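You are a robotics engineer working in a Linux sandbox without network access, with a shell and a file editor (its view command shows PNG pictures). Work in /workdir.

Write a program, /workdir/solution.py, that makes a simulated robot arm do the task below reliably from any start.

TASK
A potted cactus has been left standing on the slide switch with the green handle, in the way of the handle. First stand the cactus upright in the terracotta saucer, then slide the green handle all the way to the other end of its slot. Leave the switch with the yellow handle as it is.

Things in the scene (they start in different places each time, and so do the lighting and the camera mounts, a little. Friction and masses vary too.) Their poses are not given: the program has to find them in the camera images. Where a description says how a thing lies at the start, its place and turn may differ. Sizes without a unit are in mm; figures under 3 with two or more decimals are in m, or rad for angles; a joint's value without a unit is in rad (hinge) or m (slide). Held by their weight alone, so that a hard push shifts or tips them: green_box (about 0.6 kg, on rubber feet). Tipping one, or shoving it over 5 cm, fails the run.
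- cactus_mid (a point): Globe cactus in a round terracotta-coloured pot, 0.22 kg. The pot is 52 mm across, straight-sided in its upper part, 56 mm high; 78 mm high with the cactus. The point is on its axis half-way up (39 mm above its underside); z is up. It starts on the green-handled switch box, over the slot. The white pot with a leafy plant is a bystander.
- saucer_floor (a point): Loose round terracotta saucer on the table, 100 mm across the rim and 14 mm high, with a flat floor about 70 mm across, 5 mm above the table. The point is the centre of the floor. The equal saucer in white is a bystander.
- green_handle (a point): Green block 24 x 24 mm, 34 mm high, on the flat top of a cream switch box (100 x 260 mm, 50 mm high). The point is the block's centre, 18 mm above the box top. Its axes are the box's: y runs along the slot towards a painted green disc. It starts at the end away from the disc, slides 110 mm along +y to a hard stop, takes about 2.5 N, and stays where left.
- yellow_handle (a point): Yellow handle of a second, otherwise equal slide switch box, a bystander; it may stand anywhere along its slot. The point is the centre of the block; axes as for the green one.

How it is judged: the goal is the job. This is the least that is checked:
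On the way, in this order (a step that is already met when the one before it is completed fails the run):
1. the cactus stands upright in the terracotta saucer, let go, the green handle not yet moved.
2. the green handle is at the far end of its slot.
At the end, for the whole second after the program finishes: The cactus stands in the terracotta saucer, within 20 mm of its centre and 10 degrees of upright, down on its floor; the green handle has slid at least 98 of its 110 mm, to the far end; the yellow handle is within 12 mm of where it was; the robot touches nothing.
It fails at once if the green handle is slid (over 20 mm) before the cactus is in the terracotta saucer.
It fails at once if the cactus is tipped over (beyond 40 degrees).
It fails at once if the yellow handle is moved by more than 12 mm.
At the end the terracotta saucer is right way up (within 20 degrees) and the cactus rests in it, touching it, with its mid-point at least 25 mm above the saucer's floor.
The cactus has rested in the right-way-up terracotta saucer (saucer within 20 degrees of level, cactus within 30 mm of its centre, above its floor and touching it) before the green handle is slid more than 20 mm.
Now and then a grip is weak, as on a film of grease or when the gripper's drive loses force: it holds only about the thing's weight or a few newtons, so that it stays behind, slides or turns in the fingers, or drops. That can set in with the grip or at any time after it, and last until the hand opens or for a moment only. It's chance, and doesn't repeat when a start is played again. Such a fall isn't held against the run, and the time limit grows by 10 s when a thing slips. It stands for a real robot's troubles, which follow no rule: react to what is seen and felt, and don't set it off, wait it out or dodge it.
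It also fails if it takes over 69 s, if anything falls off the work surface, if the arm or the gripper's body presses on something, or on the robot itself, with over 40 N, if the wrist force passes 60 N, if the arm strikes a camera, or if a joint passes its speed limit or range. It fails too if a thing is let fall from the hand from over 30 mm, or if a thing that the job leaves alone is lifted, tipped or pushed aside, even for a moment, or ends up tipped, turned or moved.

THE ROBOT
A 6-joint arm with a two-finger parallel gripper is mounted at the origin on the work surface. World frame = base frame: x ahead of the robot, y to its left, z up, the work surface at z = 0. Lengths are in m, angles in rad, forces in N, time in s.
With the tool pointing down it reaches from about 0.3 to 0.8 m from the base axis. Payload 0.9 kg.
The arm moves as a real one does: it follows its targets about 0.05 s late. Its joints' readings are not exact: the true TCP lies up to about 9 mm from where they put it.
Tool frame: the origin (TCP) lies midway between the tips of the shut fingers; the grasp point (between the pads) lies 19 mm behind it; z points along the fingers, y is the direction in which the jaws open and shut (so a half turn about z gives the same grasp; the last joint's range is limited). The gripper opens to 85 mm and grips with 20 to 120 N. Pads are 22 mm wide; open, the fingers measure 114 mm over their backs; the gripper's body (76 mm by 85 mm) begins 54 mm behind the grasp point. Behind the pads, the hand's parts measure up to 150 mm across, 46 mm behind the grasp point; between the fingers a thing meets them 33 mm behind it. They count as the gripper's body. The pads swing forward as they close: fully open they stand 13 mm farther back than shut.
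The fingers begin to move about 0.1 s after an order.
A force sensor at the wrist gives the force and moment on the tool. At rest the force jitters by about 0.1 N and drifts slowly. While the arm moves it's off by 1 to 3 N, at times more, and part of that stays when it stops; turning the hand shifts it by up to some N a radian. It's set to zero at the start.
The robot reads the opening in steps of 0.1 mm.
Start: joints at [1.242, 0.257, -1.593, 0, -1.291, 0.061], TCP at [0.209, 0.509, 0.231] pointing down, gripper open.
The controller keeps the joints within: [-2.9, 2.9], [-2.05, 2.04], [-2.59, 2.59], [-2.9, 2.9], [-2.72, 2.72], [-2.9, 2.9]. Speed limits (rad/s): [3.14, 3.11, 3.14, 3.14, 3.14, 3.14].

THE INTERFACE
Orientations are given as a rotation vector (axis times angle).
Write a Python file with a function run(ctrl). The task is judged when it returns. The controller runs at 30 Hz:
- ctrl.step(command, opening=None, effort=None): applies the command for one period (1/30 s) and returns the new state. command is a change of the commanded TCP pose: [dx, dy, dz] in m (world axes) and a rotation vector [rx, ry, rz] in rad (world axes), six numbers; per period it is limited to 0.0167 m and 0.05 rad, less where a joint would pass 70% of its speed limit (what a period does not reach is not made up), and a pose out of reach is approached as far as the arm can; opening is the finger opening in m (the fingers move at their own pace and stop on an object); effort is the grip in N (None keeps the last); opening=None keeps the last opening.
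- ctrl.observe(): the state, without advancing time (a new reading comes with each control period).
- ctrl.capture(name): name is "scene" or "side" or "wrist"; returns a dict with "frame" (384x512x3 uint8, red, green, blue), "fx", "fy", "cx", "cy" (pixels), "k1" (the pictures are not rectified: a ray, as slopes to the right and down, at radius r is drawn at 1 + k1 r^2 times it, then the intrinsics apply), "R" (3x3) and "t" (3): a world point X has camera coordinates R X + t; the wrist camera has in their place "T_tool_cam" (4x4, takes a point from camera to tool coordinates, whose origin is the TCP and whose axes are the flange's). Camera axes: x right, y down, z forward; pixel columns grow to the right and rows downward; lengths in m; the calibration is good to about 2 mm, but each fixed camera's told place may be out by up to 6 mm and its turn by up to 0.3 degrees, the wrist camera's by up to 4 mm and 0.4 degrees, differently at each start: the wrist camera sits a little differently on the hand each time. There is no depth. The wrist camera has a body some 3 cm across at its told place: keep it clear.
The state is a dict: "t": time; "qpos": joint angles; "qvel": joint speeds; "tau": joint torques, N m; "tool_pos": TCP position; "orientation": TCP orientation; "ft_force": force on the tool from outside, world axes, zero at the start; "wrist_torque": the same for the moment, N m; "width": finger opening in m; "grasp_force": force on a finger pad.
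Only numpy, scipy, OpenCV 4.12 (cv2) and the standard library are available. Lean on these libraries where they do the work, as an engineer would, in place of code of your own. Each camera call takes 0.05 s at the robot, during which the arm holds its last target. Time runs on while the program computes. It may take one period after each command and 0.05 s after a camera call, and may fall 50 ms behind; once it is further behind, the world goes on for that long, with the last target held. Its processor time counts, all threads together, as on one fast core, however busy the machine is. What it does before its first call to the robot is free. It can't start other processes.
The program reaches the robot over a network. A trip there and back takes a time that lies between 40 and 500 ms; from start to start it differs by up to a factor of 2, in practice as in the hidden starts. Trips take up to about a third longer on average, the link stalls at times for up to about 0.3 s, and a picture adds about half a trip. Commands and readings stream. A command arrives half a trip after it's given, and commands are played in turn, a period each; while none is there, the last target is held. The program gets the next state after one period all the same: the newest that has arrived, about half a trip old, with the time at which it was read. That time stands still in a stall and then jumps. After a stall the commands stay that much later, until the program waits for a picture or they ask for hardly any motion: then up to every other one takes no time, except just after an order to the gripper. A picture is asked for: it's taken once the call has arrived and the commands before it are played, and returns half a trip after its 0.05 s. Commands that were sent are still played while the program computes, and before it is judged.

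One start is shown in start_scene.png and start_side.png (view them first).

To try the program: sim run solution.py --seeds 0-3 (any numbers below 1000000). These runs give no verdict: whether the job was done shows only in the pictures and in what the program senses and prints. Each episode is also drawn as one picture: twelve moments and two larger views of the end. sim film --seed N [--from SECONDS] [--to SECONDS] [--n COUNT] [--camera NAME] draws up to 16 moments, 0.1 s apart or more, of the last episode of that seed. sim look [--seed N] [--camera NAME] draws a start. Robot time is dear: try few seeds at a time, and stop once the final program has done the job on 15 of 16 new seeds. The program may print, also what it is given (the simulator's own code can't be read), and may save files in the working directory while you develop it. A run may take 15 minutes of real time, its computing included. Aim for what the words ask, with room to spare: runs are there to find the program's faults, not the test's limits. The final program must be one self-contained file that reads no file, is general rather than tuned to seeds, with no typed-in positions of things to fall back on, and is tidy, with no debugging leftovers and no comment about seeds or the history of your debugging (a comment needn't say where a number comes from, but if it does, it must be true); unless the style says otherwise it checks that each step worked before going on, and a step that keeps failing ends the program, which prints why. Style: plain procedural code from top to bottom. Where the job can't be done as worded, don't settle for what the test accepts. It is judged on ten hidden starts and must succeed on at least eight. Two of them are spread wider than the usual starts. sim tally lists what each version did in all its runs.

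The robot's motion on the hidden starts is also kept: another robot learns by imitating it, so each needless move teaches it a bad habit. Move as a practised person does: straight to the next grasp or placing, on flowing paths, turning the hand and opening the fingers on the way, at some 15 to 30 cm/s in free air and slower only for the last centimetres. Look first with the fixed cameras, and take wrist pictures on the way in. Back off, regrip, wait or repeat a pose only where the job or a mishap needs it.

View /workdir/start_scene.png

View /workdir/start_side.png

```bash
cd /workdir; ls -la; sim --help; sim run --help; sim look --help; sim film --help; nproc; python3 -V
```

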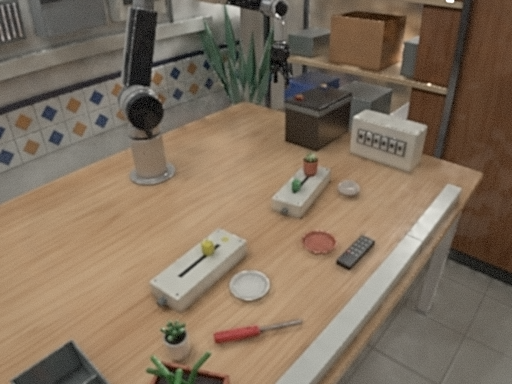

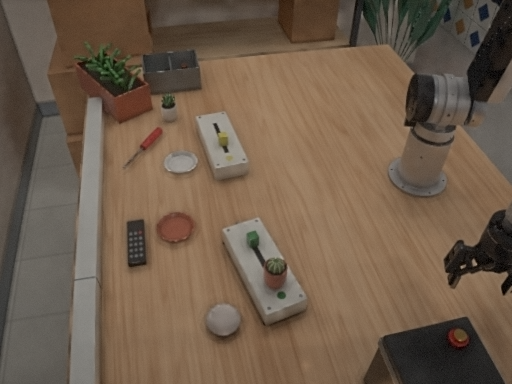

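```text
total 568
drwxr-xr-x  3 agent agent   4096 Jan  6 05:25 .
drwxr-xr-x 23 root  root    4096 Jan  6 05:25 ..
drwxr-xr-x  2 agent agent   4096 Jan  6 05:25 pics
-rw-r--r--  1 agent agent 307638 Jan  1  1970 start_scene.png
-rw-r--r--  1 agent agent 255790 Jan  1  1970 start_side.png
usage: sim [-h] {run,look,film,tally} ...

positional arguments:
  {run,look,film,tally}

options:
  -h, --help            show this help message and exit
usage: sim run [-h] [--seeds SEEDS] [--film] program

positional arguments:
  program

options:
  -h, --help     show this help message and exit
  --seeds SEEDS
  --film
usage: sim look [-h] [--seed SEED] [--camera CAMERA]

options:
  -h, --help       show this help message and exit
  --seed SEED
  --camera CAMERA
usage: sim film [-h] [--seed SEED] [--from START] [--to STOP] [--n N]
                [--camera CAMERA]

options:
  -h, --help       show this help message and exit
  --seed SEED
  --from START
  --to STOP
  --n N
  --camera CAMERA
4
Python 3.13.15
```

```bash
cd /workdir; mkdir -p d; cat > grab.py <<'E'
import pickle, numpy as np, time, os
def run(ctrl):
    s=ctrl.observe()
    out={'s':s}
    for n in ('scene','side','wrist'):
        out[n]=ctrl.capture(n)
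        print(n,ctrl.observe()['t'],{k:(np.round(v,4).tolist()) for k,v in out[n].items() if k!='frame'})
    print(s)
    i=0
    while os.path.exists(f'/workdir/d/g{i}.pkl'): i+=1
    pickle.dump(out,open(f'/workdir/d/g{i}.pkl','wb'))
    print('saved',i)
E
time sim run grab.py --seeds 0-1; ls d pics; sim tally; python3 -c "import cv2,scipy,matplotlib"
```

```text
seed 0: ran (1.93 s)
  peaks (forces smoothed over 0.04 s; joint_speed as a share of its limit): {'wrist_N': 0.02, 'joint_speed': 0.0}
  printed:
    scene 0.1583 {'fx': 393.8055, 'fy': 393.8055, 'cx': 258.9521, 'cy': 189.3829, 'k1': -0.1337, 'R': [[0.7456, 0.6664, 0.0021], [0.37, -0.4113, -0.833], [-0.5542, 0.6219, -0.5533]], 't': [-0.4021, -0.0966, 1.4611]}
    side 0.3833 {'fx': 453.7843, 'fy': 453.7843, 'cx': 253.8359, 'cy': 191.3185, 'k1': -0.0984, 'R': [[-0.9727, 0.2313, 0.016], [0.1496, 0.6788, -0.719], [-0.1771, -0.697, -0.6949]], 't': [0.4834, -0.042, 1.3124]}
    wrist 0.575 {'fx': 273.9232, 'fy': 273.9232, 'cx': 257.0533, 'cy': 193.4207, 'k1': 0.0172, 'T_tool_cam': [[-0.0001, -0.9613, -0.2755, 0.07], [1.0, -0.0001, -0.0, -0.0146], [-0.0, -0.2755, 0.9613, -0.1436], [0.0, 0.0, 0.0, 1.0]]}
    {'t': 0.0, 'qpos': array([ 1.24158696e+00,  2.57649871e-01, -1.59394680e+00,  7.40764261e-05,
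           -1.29110381e+00,  6.05657172e-02]), 'qvel': array([ 0.0003824 , -0.00012536, -0.00096889, -0.00051331, -0.00049593,
            0.0001597 ]), 'tau': array([ 7.01458075e-03, -2.63222695e+01,  1.29407872e+01, -5.84893465e-01,
            2.42035574e-02,  4.29341722e-03]), 'tool_pos': array([0.20888338, 0.50847652, 0.23074944]), 'orientation': array([ 2.60909127e+00,  1.74882323e+00, -1.45167516e-03]), 'ft_force': array([0., 0., 0.]), 'wrist_torque': array([-6.26275389e-05, -8.81189480e-04,  5.33040681e-04]), 'grasp_force': 0.0, 'width': 0.0854}
    saved 1
seed 1: ran (1.92 s)
  peaks (forces smoothed over 0.04 s; joint_speed as a share of its limit): {'wrist_N': 0.02, 'joint_speed': 0.0}
  printed:
    scene 0.15 {'fx': 393.8055, 'fy': 393.8055, 'cx': 258.9521, 'cy': 189.3829, 'k1': -0.1337, 'R': [[0.7545, 0.6563, 0.0083], [0.3495, -0.3911, -0.8514], [-0.5555, 0.6453, -0.5244]], 't': [-0.4114, -0.0879, 1.4527]}
    side 0.35 {'fx': 453.7843, 'fy': 453.7843, 'cx': 253.8359, 'cy': 191.3185, 'k1': -0.0984, 'R': [[-0.9642, 0.2647, -0.0158], [0.1962, 0.6719, -0.7142], [-0.1784, -0.6917, -0.6998]], 't': [0.4734, -0.0727, 1.3332]}
    wrist 0.5667 {'fx': 273.9232, 'fy': 273.9232, 'cx': 257.0533, 'cy': 193.4207, 'k1': 0.0172, 'T_tool_cam': [[-0.0001, -0.9613, -0.2755, 0.07], [1.0, -0.0001, -0.0, -0.0146], [-0.0, -0.2755, 0.9613, -0.1436], [0.0, 0.0, 0.0, 1.0]]}
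    {'t': 0.0, 'qpos': array([ 1.24160292e+00,  2.57664494e-01, -1.59396905e+00,  5.81942988e-05,
           -1.29109931e+00,  6.06079208e-02]), 'qvel': array([-0.00015252,  0.00025172, -0.0008548 , -0.00022357,  0.00099257,
            0.00083464]), 'tau': array([ 9.33928172e-03, -2.63363270e+01,  1.29460929e+01, -5.83301442e-01,
            3.60497162e-02,  9.98829882e-03]), 'tool_pos': array([0.2088769 , 0.50847011, 0.23073223]), 'orientation': array([ 2.60908397e+00,  1.74877702e+00, -1.47753704e-03]), 'ft_force': array([0., 0., 0.]), 'wrist_torque': array([0.01021349, 0.0068086 , 0.00384855]), 'grasp_force': 0.0, 'width': 0.0854}
    saved 0
2 run
d:
g0.pkl
g1.pkl

pics:
version 1, grab.py: 2 runs, on seeds 0-1; peak wrist force 0 N, highest fall 0 mm, largest shift of a thing to be left alone 0 mm
The program as it stands hasn't run.

real	0m2.843s
user	0m0.023s
sys	0m0.008s
Traceback (most recent call last):
  File "<string>", line 1, in <module>
    import cv2,scipy,matplotlib
ModuleNotFoundError: No module named 'matplotlib'
```

```bash
cd /workdir; rm d/*; cat > grab.py <<'E'
import pickle, numpy as np
def run(ctrl):
    out={'s':ctrl.observe()}
    for n in ('scene','side','wrist'):
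        out[n]=ctrl.capture(n)
    tag=int(out['scene']['frame'].astype(np.int64).sum())
    pickle.dump(out,open(f'/workdir/d/t{tag}.pkl','wb'))
    print('saved',tag)
E
cat > ren.py <<'E'
import sys,re,os
seed=None
for l in sys.stdin:
    m=re.match(r'seed (\d+)',l)
    if m: seed=m.group(1)
    m=re.search(r'saved (\d+)',l)
    if m: os.rename(f'd/t{m.group(1)}.pkl',f'd/g{seed}.pkl')
    else: print(l,end='')
E
sim run grab.py --seeds 0-19 | python3 ren.py | grep seed
cat > mont.py <<'E'
import pickle,cv2,numpy as np,sys
a,b=int(sys.argv[1]),int(sys.argv[2])
rows=[]
for i in range(a,b,2):
    r=[]
    for j in (i,i+1):
        d=pickle.load(open(f'd/g{j}.pkl','rb'))
        for n in('scene','side'):
            im=d[n]['frame'][...,::-1].copy(); cv2.putText(im,str(j),(5,20),0,.7,(0,255,255),2); r.append(im)
    rows.append(np.hstack(r))
cv2.imwrite(sys.argv[3],np.vstack(rows))
E
python3 mont.py 0 8 m0.png; python3 mont.py 8 14 m1.png;python3 mont.py 14 20 m2.png; ls pics
```

View /workdir/m0.png

View /workdir/m1.png

View /workdir/m2.png

```text
seed 0: ran (1.93 s)
seed 1: ran (1.92 s)
seed 2: ran (1.88 s)
seed 3: ran (1.87 s)
seed 4: ran (1.77 s)
seed 5: ran (1.75 s)
seed 6: ran (1.72 s)
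seed 7: ran (1.89 s)
seed 8: ran (1.81 s)
seed 9: ran (1.72 s)
seed 10: ran (1.81 s)
seed 11: ran (1.71 s)
seed 12: ran (1.81 s)
seed 13: ran (1.78 s)
seed 14: ran (1.87 s)
seed 15: ran (1.76 s)
seed 16: ran (1.87 s)
seed 17: ran (1.78 s)
seed 18: ran (1.75 s)
seed 19: ran (1.84 s)
```

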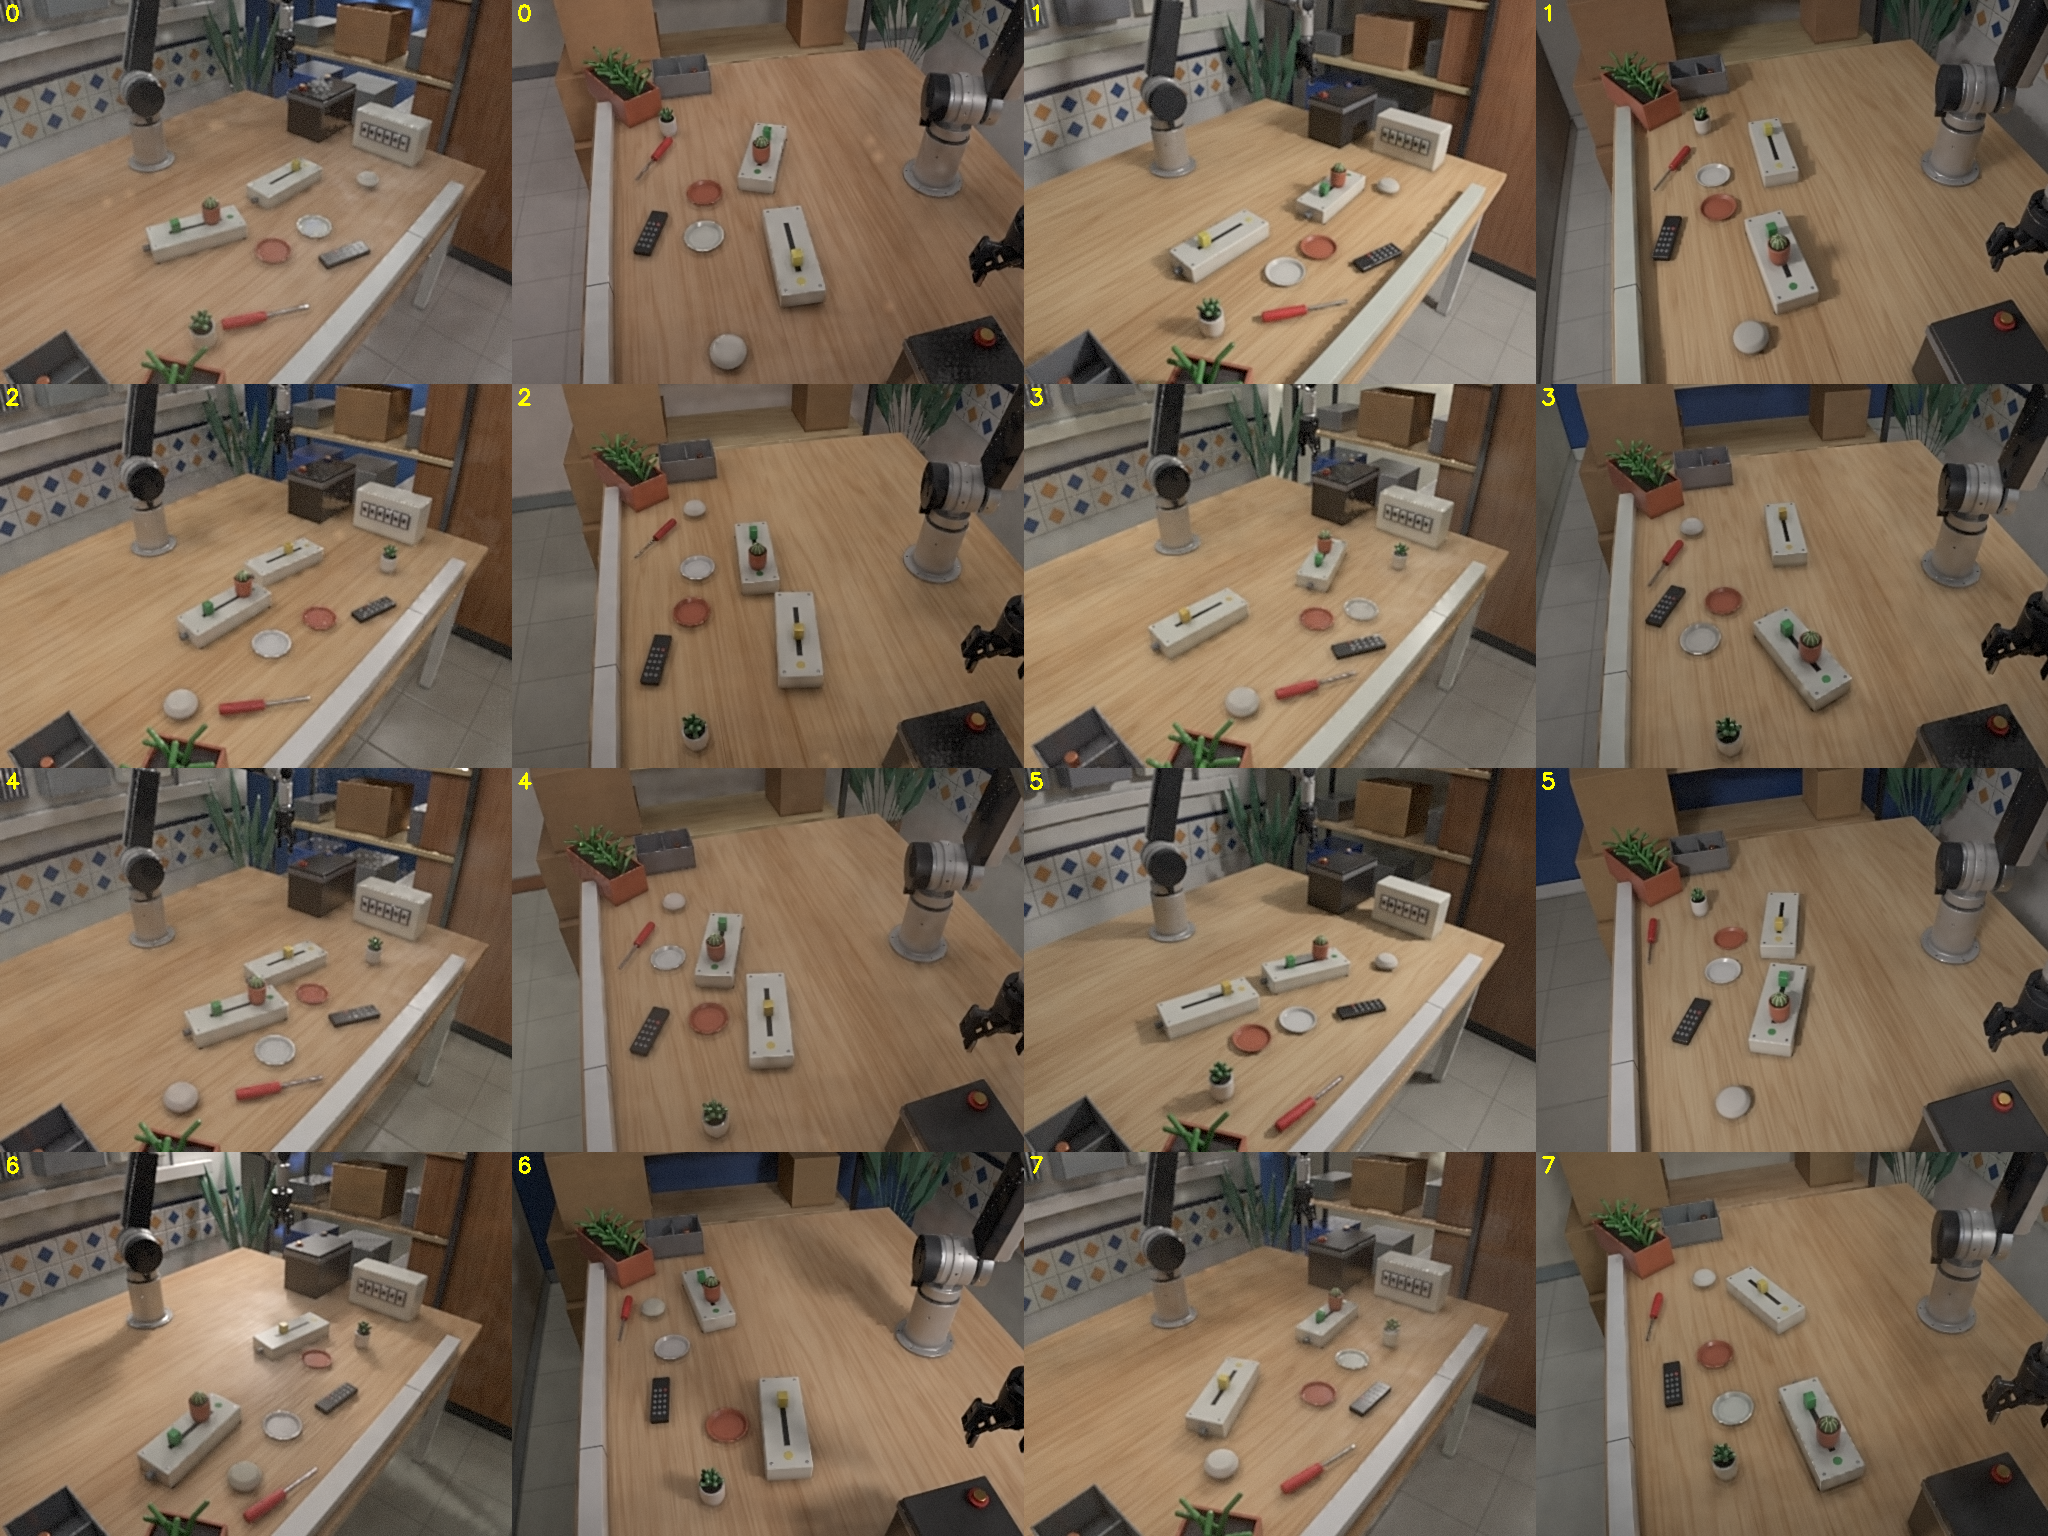

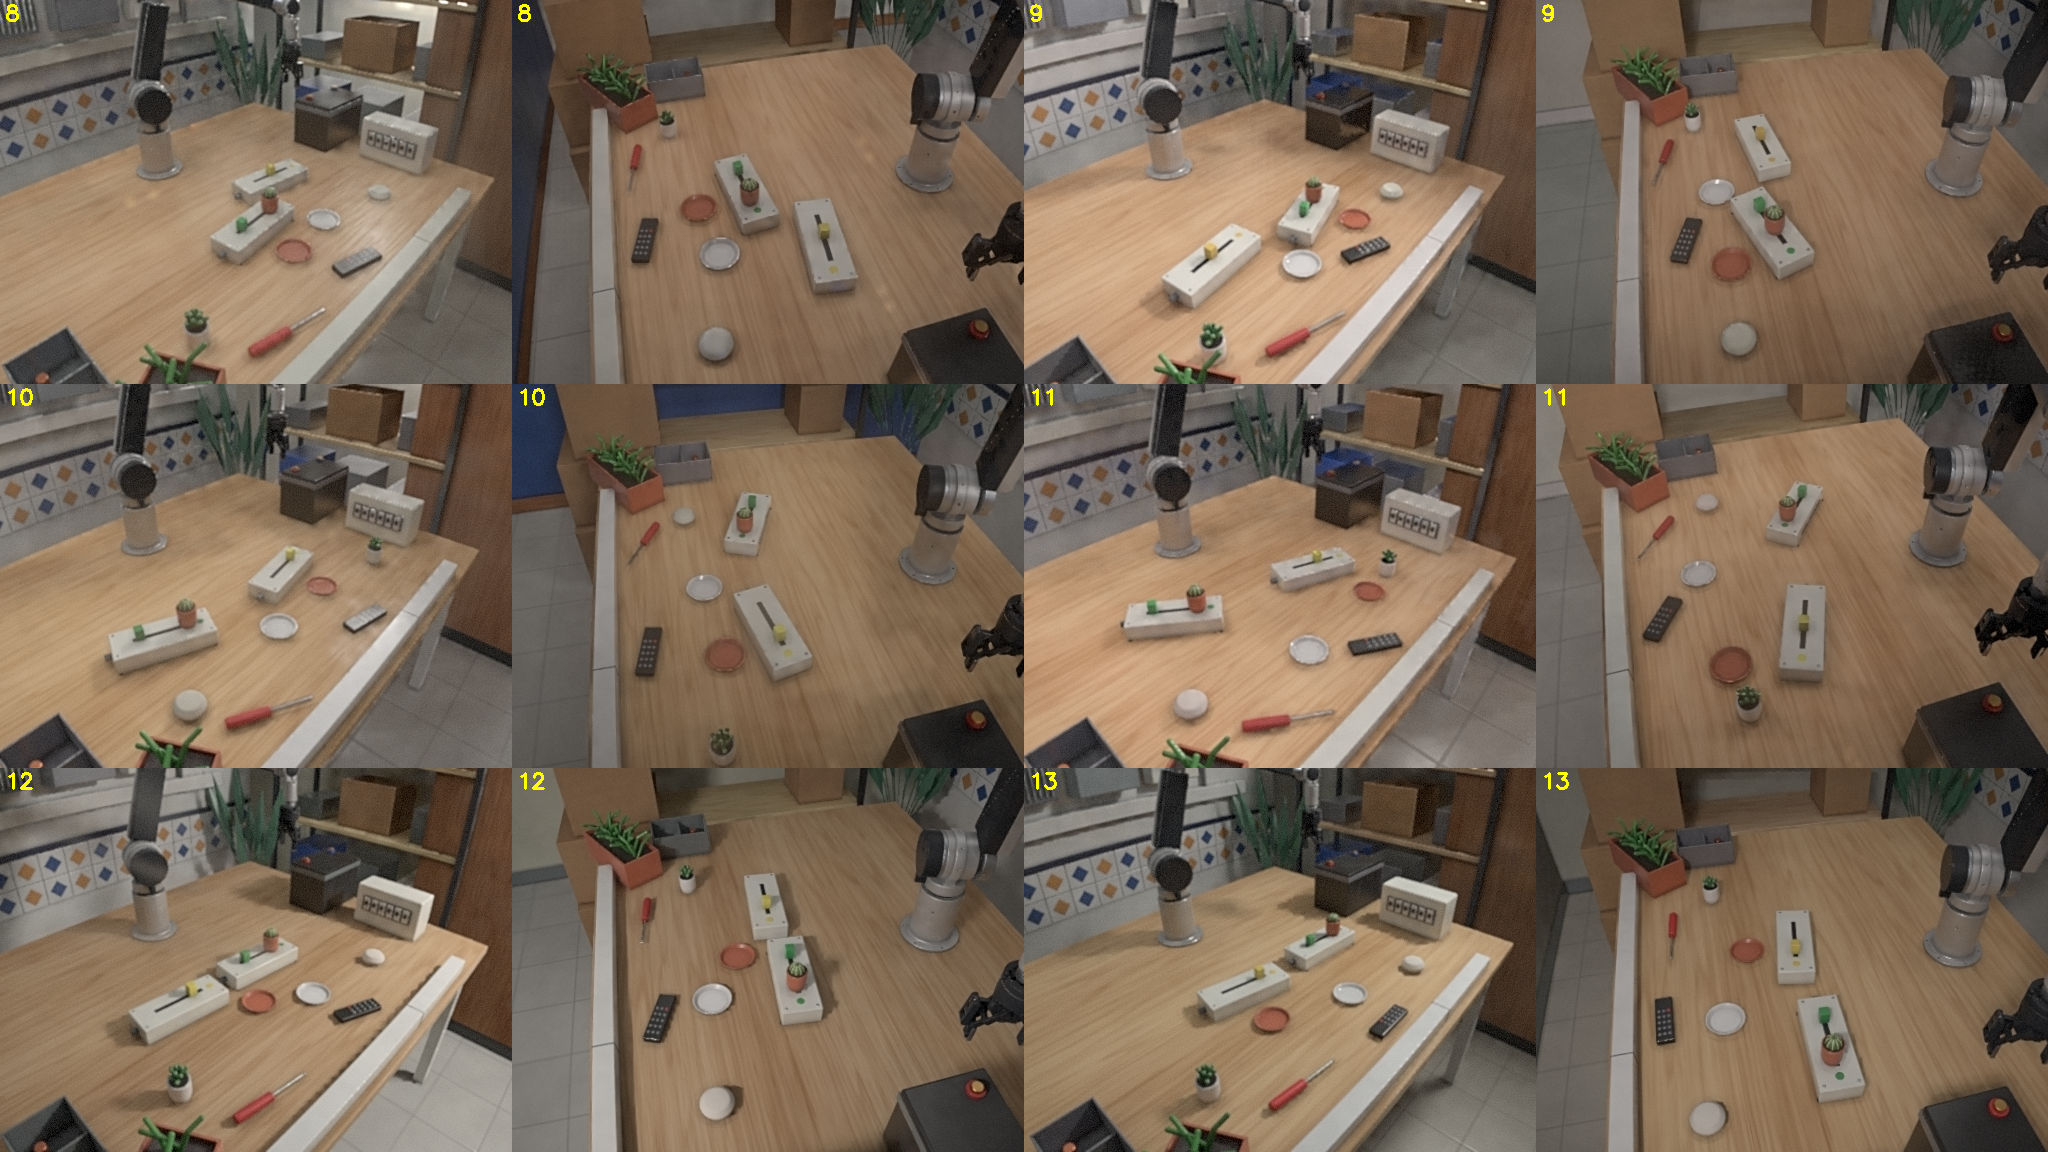

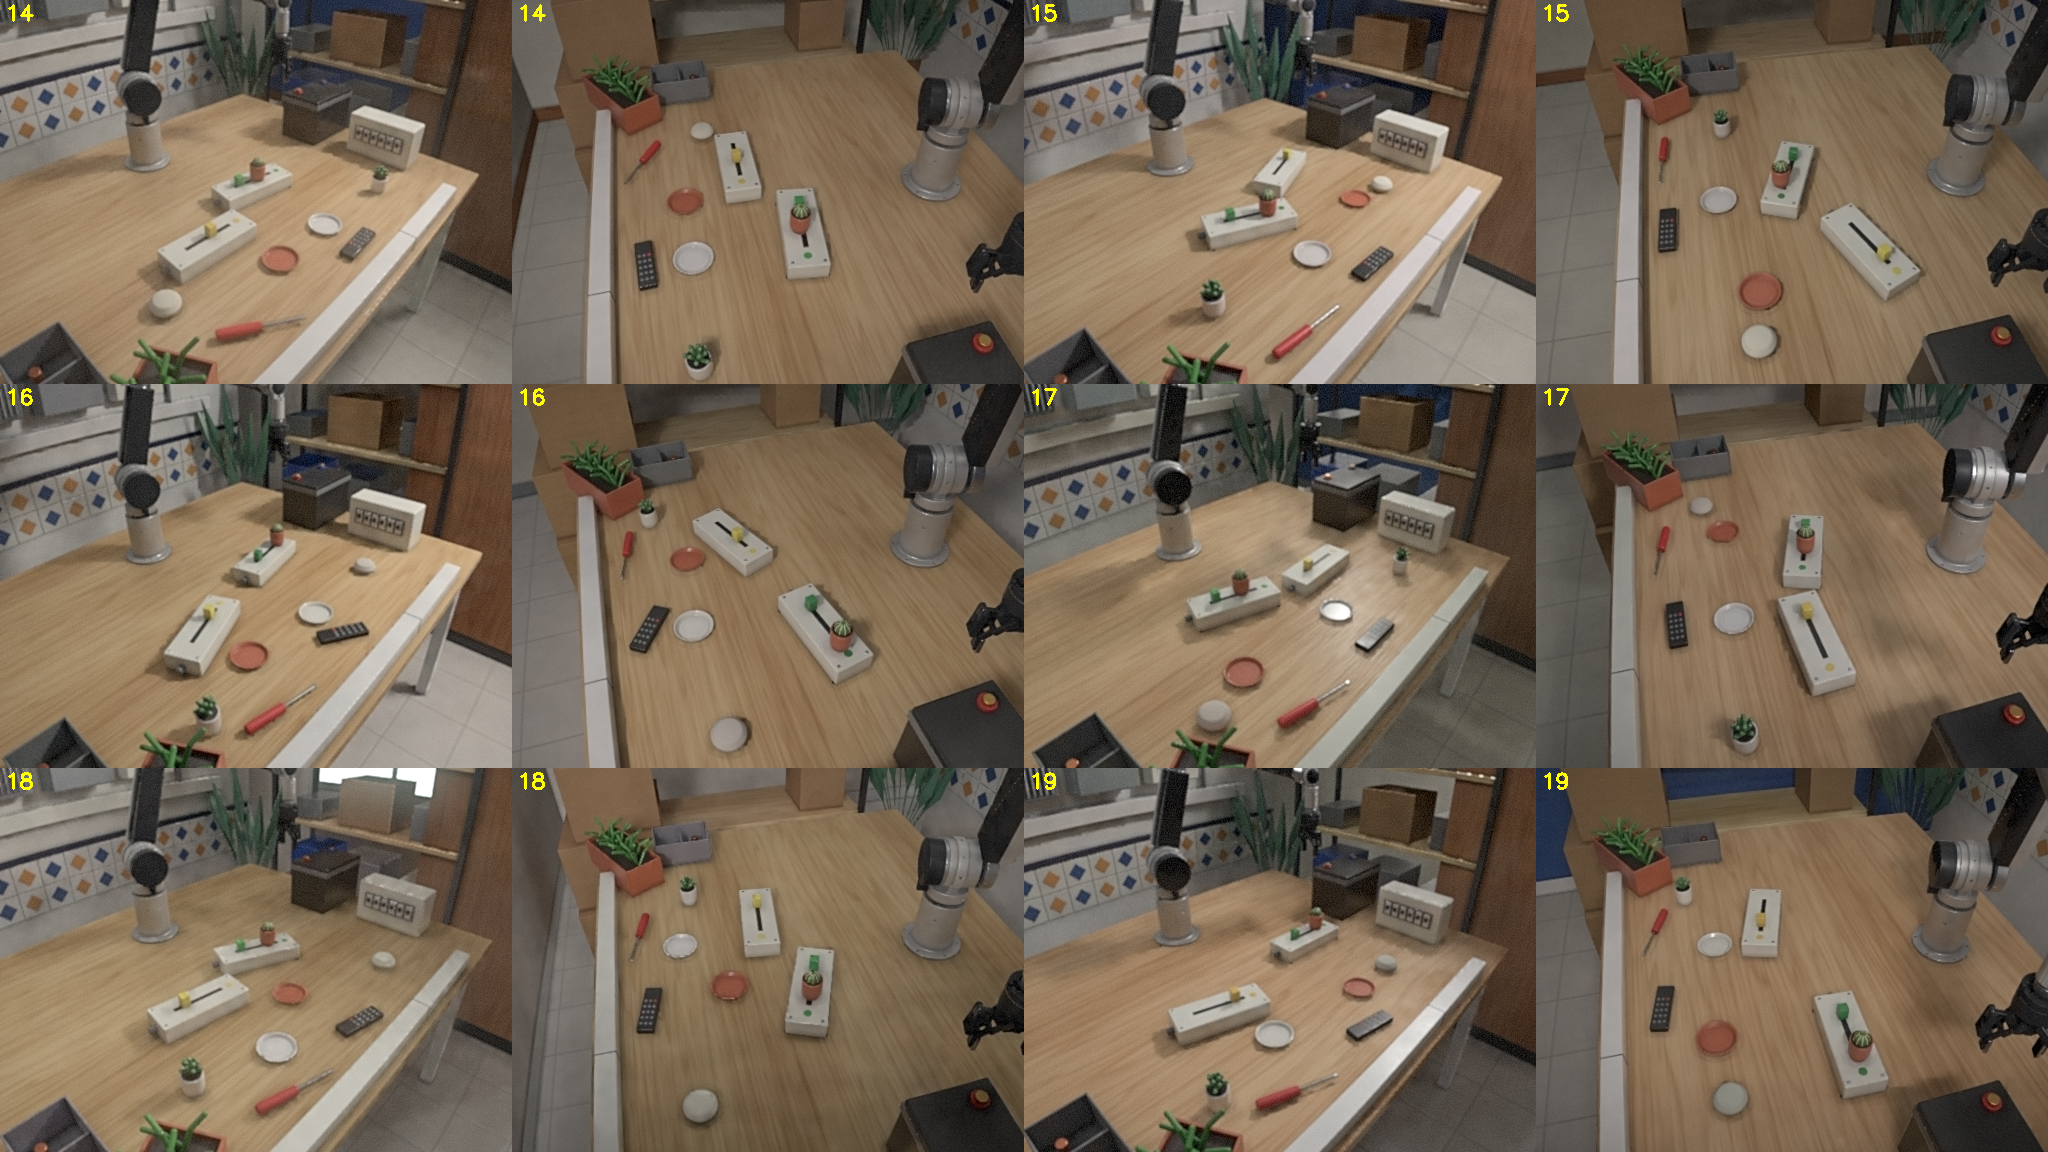

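```bash
cd /workdir; cat > z.py <<'E'
import pickle,cv2,numpy as np,sys
def proj(c,P):
    X=P@np.array(c['R']).T+c['t']; u=X[...,:2]/X[...,2:]; u=u*(1+c['k1']*(u**2).sum(-1,keepdims=True))
    return u*[c['fx'],c['fy']]+[c['cx'],c['cy']]
rows=[]
for j in (0,6,14):
    d=pickle.load(open(f'd/g{j}.pkl','rb'))
    r=[]
    for n in('scene','side'):
        c=d[n]; print(-np.array(c['R']).T@c['t'])
        x,y=np.meshgrid(np.arange(.2,.9,.0015),np.arange(-.55,.55,.0015)[::-1])
        P=np.stack([x,y,x*0+.05],-1); uv=proj(c,P).astype(np.float32)
        r.append(cv2.remap(c['frame'][...,::-1],uv[...,0],uv[...,1],cv2.INTER_CUBIC))
    rows.append(np.vstack(r))
cv2.imwrite('o.png',np.hstack(rows))
d=pickle.load(open(f'd/g16.pkl','rb'));e=pickle.load(open(f'd/g7.pkl','rb'))
f=lambda im:cv2.resize(im[...,::-1],None,fx=5,fy=5,interpolation=cv2.INTER_CUBIC)
cv2.imwrite('z.png',np.vstack([np.hstack([f(d['side']['frame'][150:310,150:370]),f(e['scene']['frame'][120:280,250:400])]),np.hstack([cv2.resize(d['wrist']['frame'][...,::-1],(925,694)),cv2.resize(e['wrist']['frame'][...,::-1],(925,694))])]))
E
python3 z.py
```

View /workdir/o.png

View /workdir/z.png

```text
[ 1.14530961 -0.68035579  0.72874932]
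[0.7089972  0.83140044 0.87407047]
[ 1.1469721  -0.68615436  0.72129045]
[0.70914921 0.83196251 0.88733197]
[ 1.16408382 -0.69060403  0.707951  ]
[0.700229   0.82825392 0.8920717 ]
```

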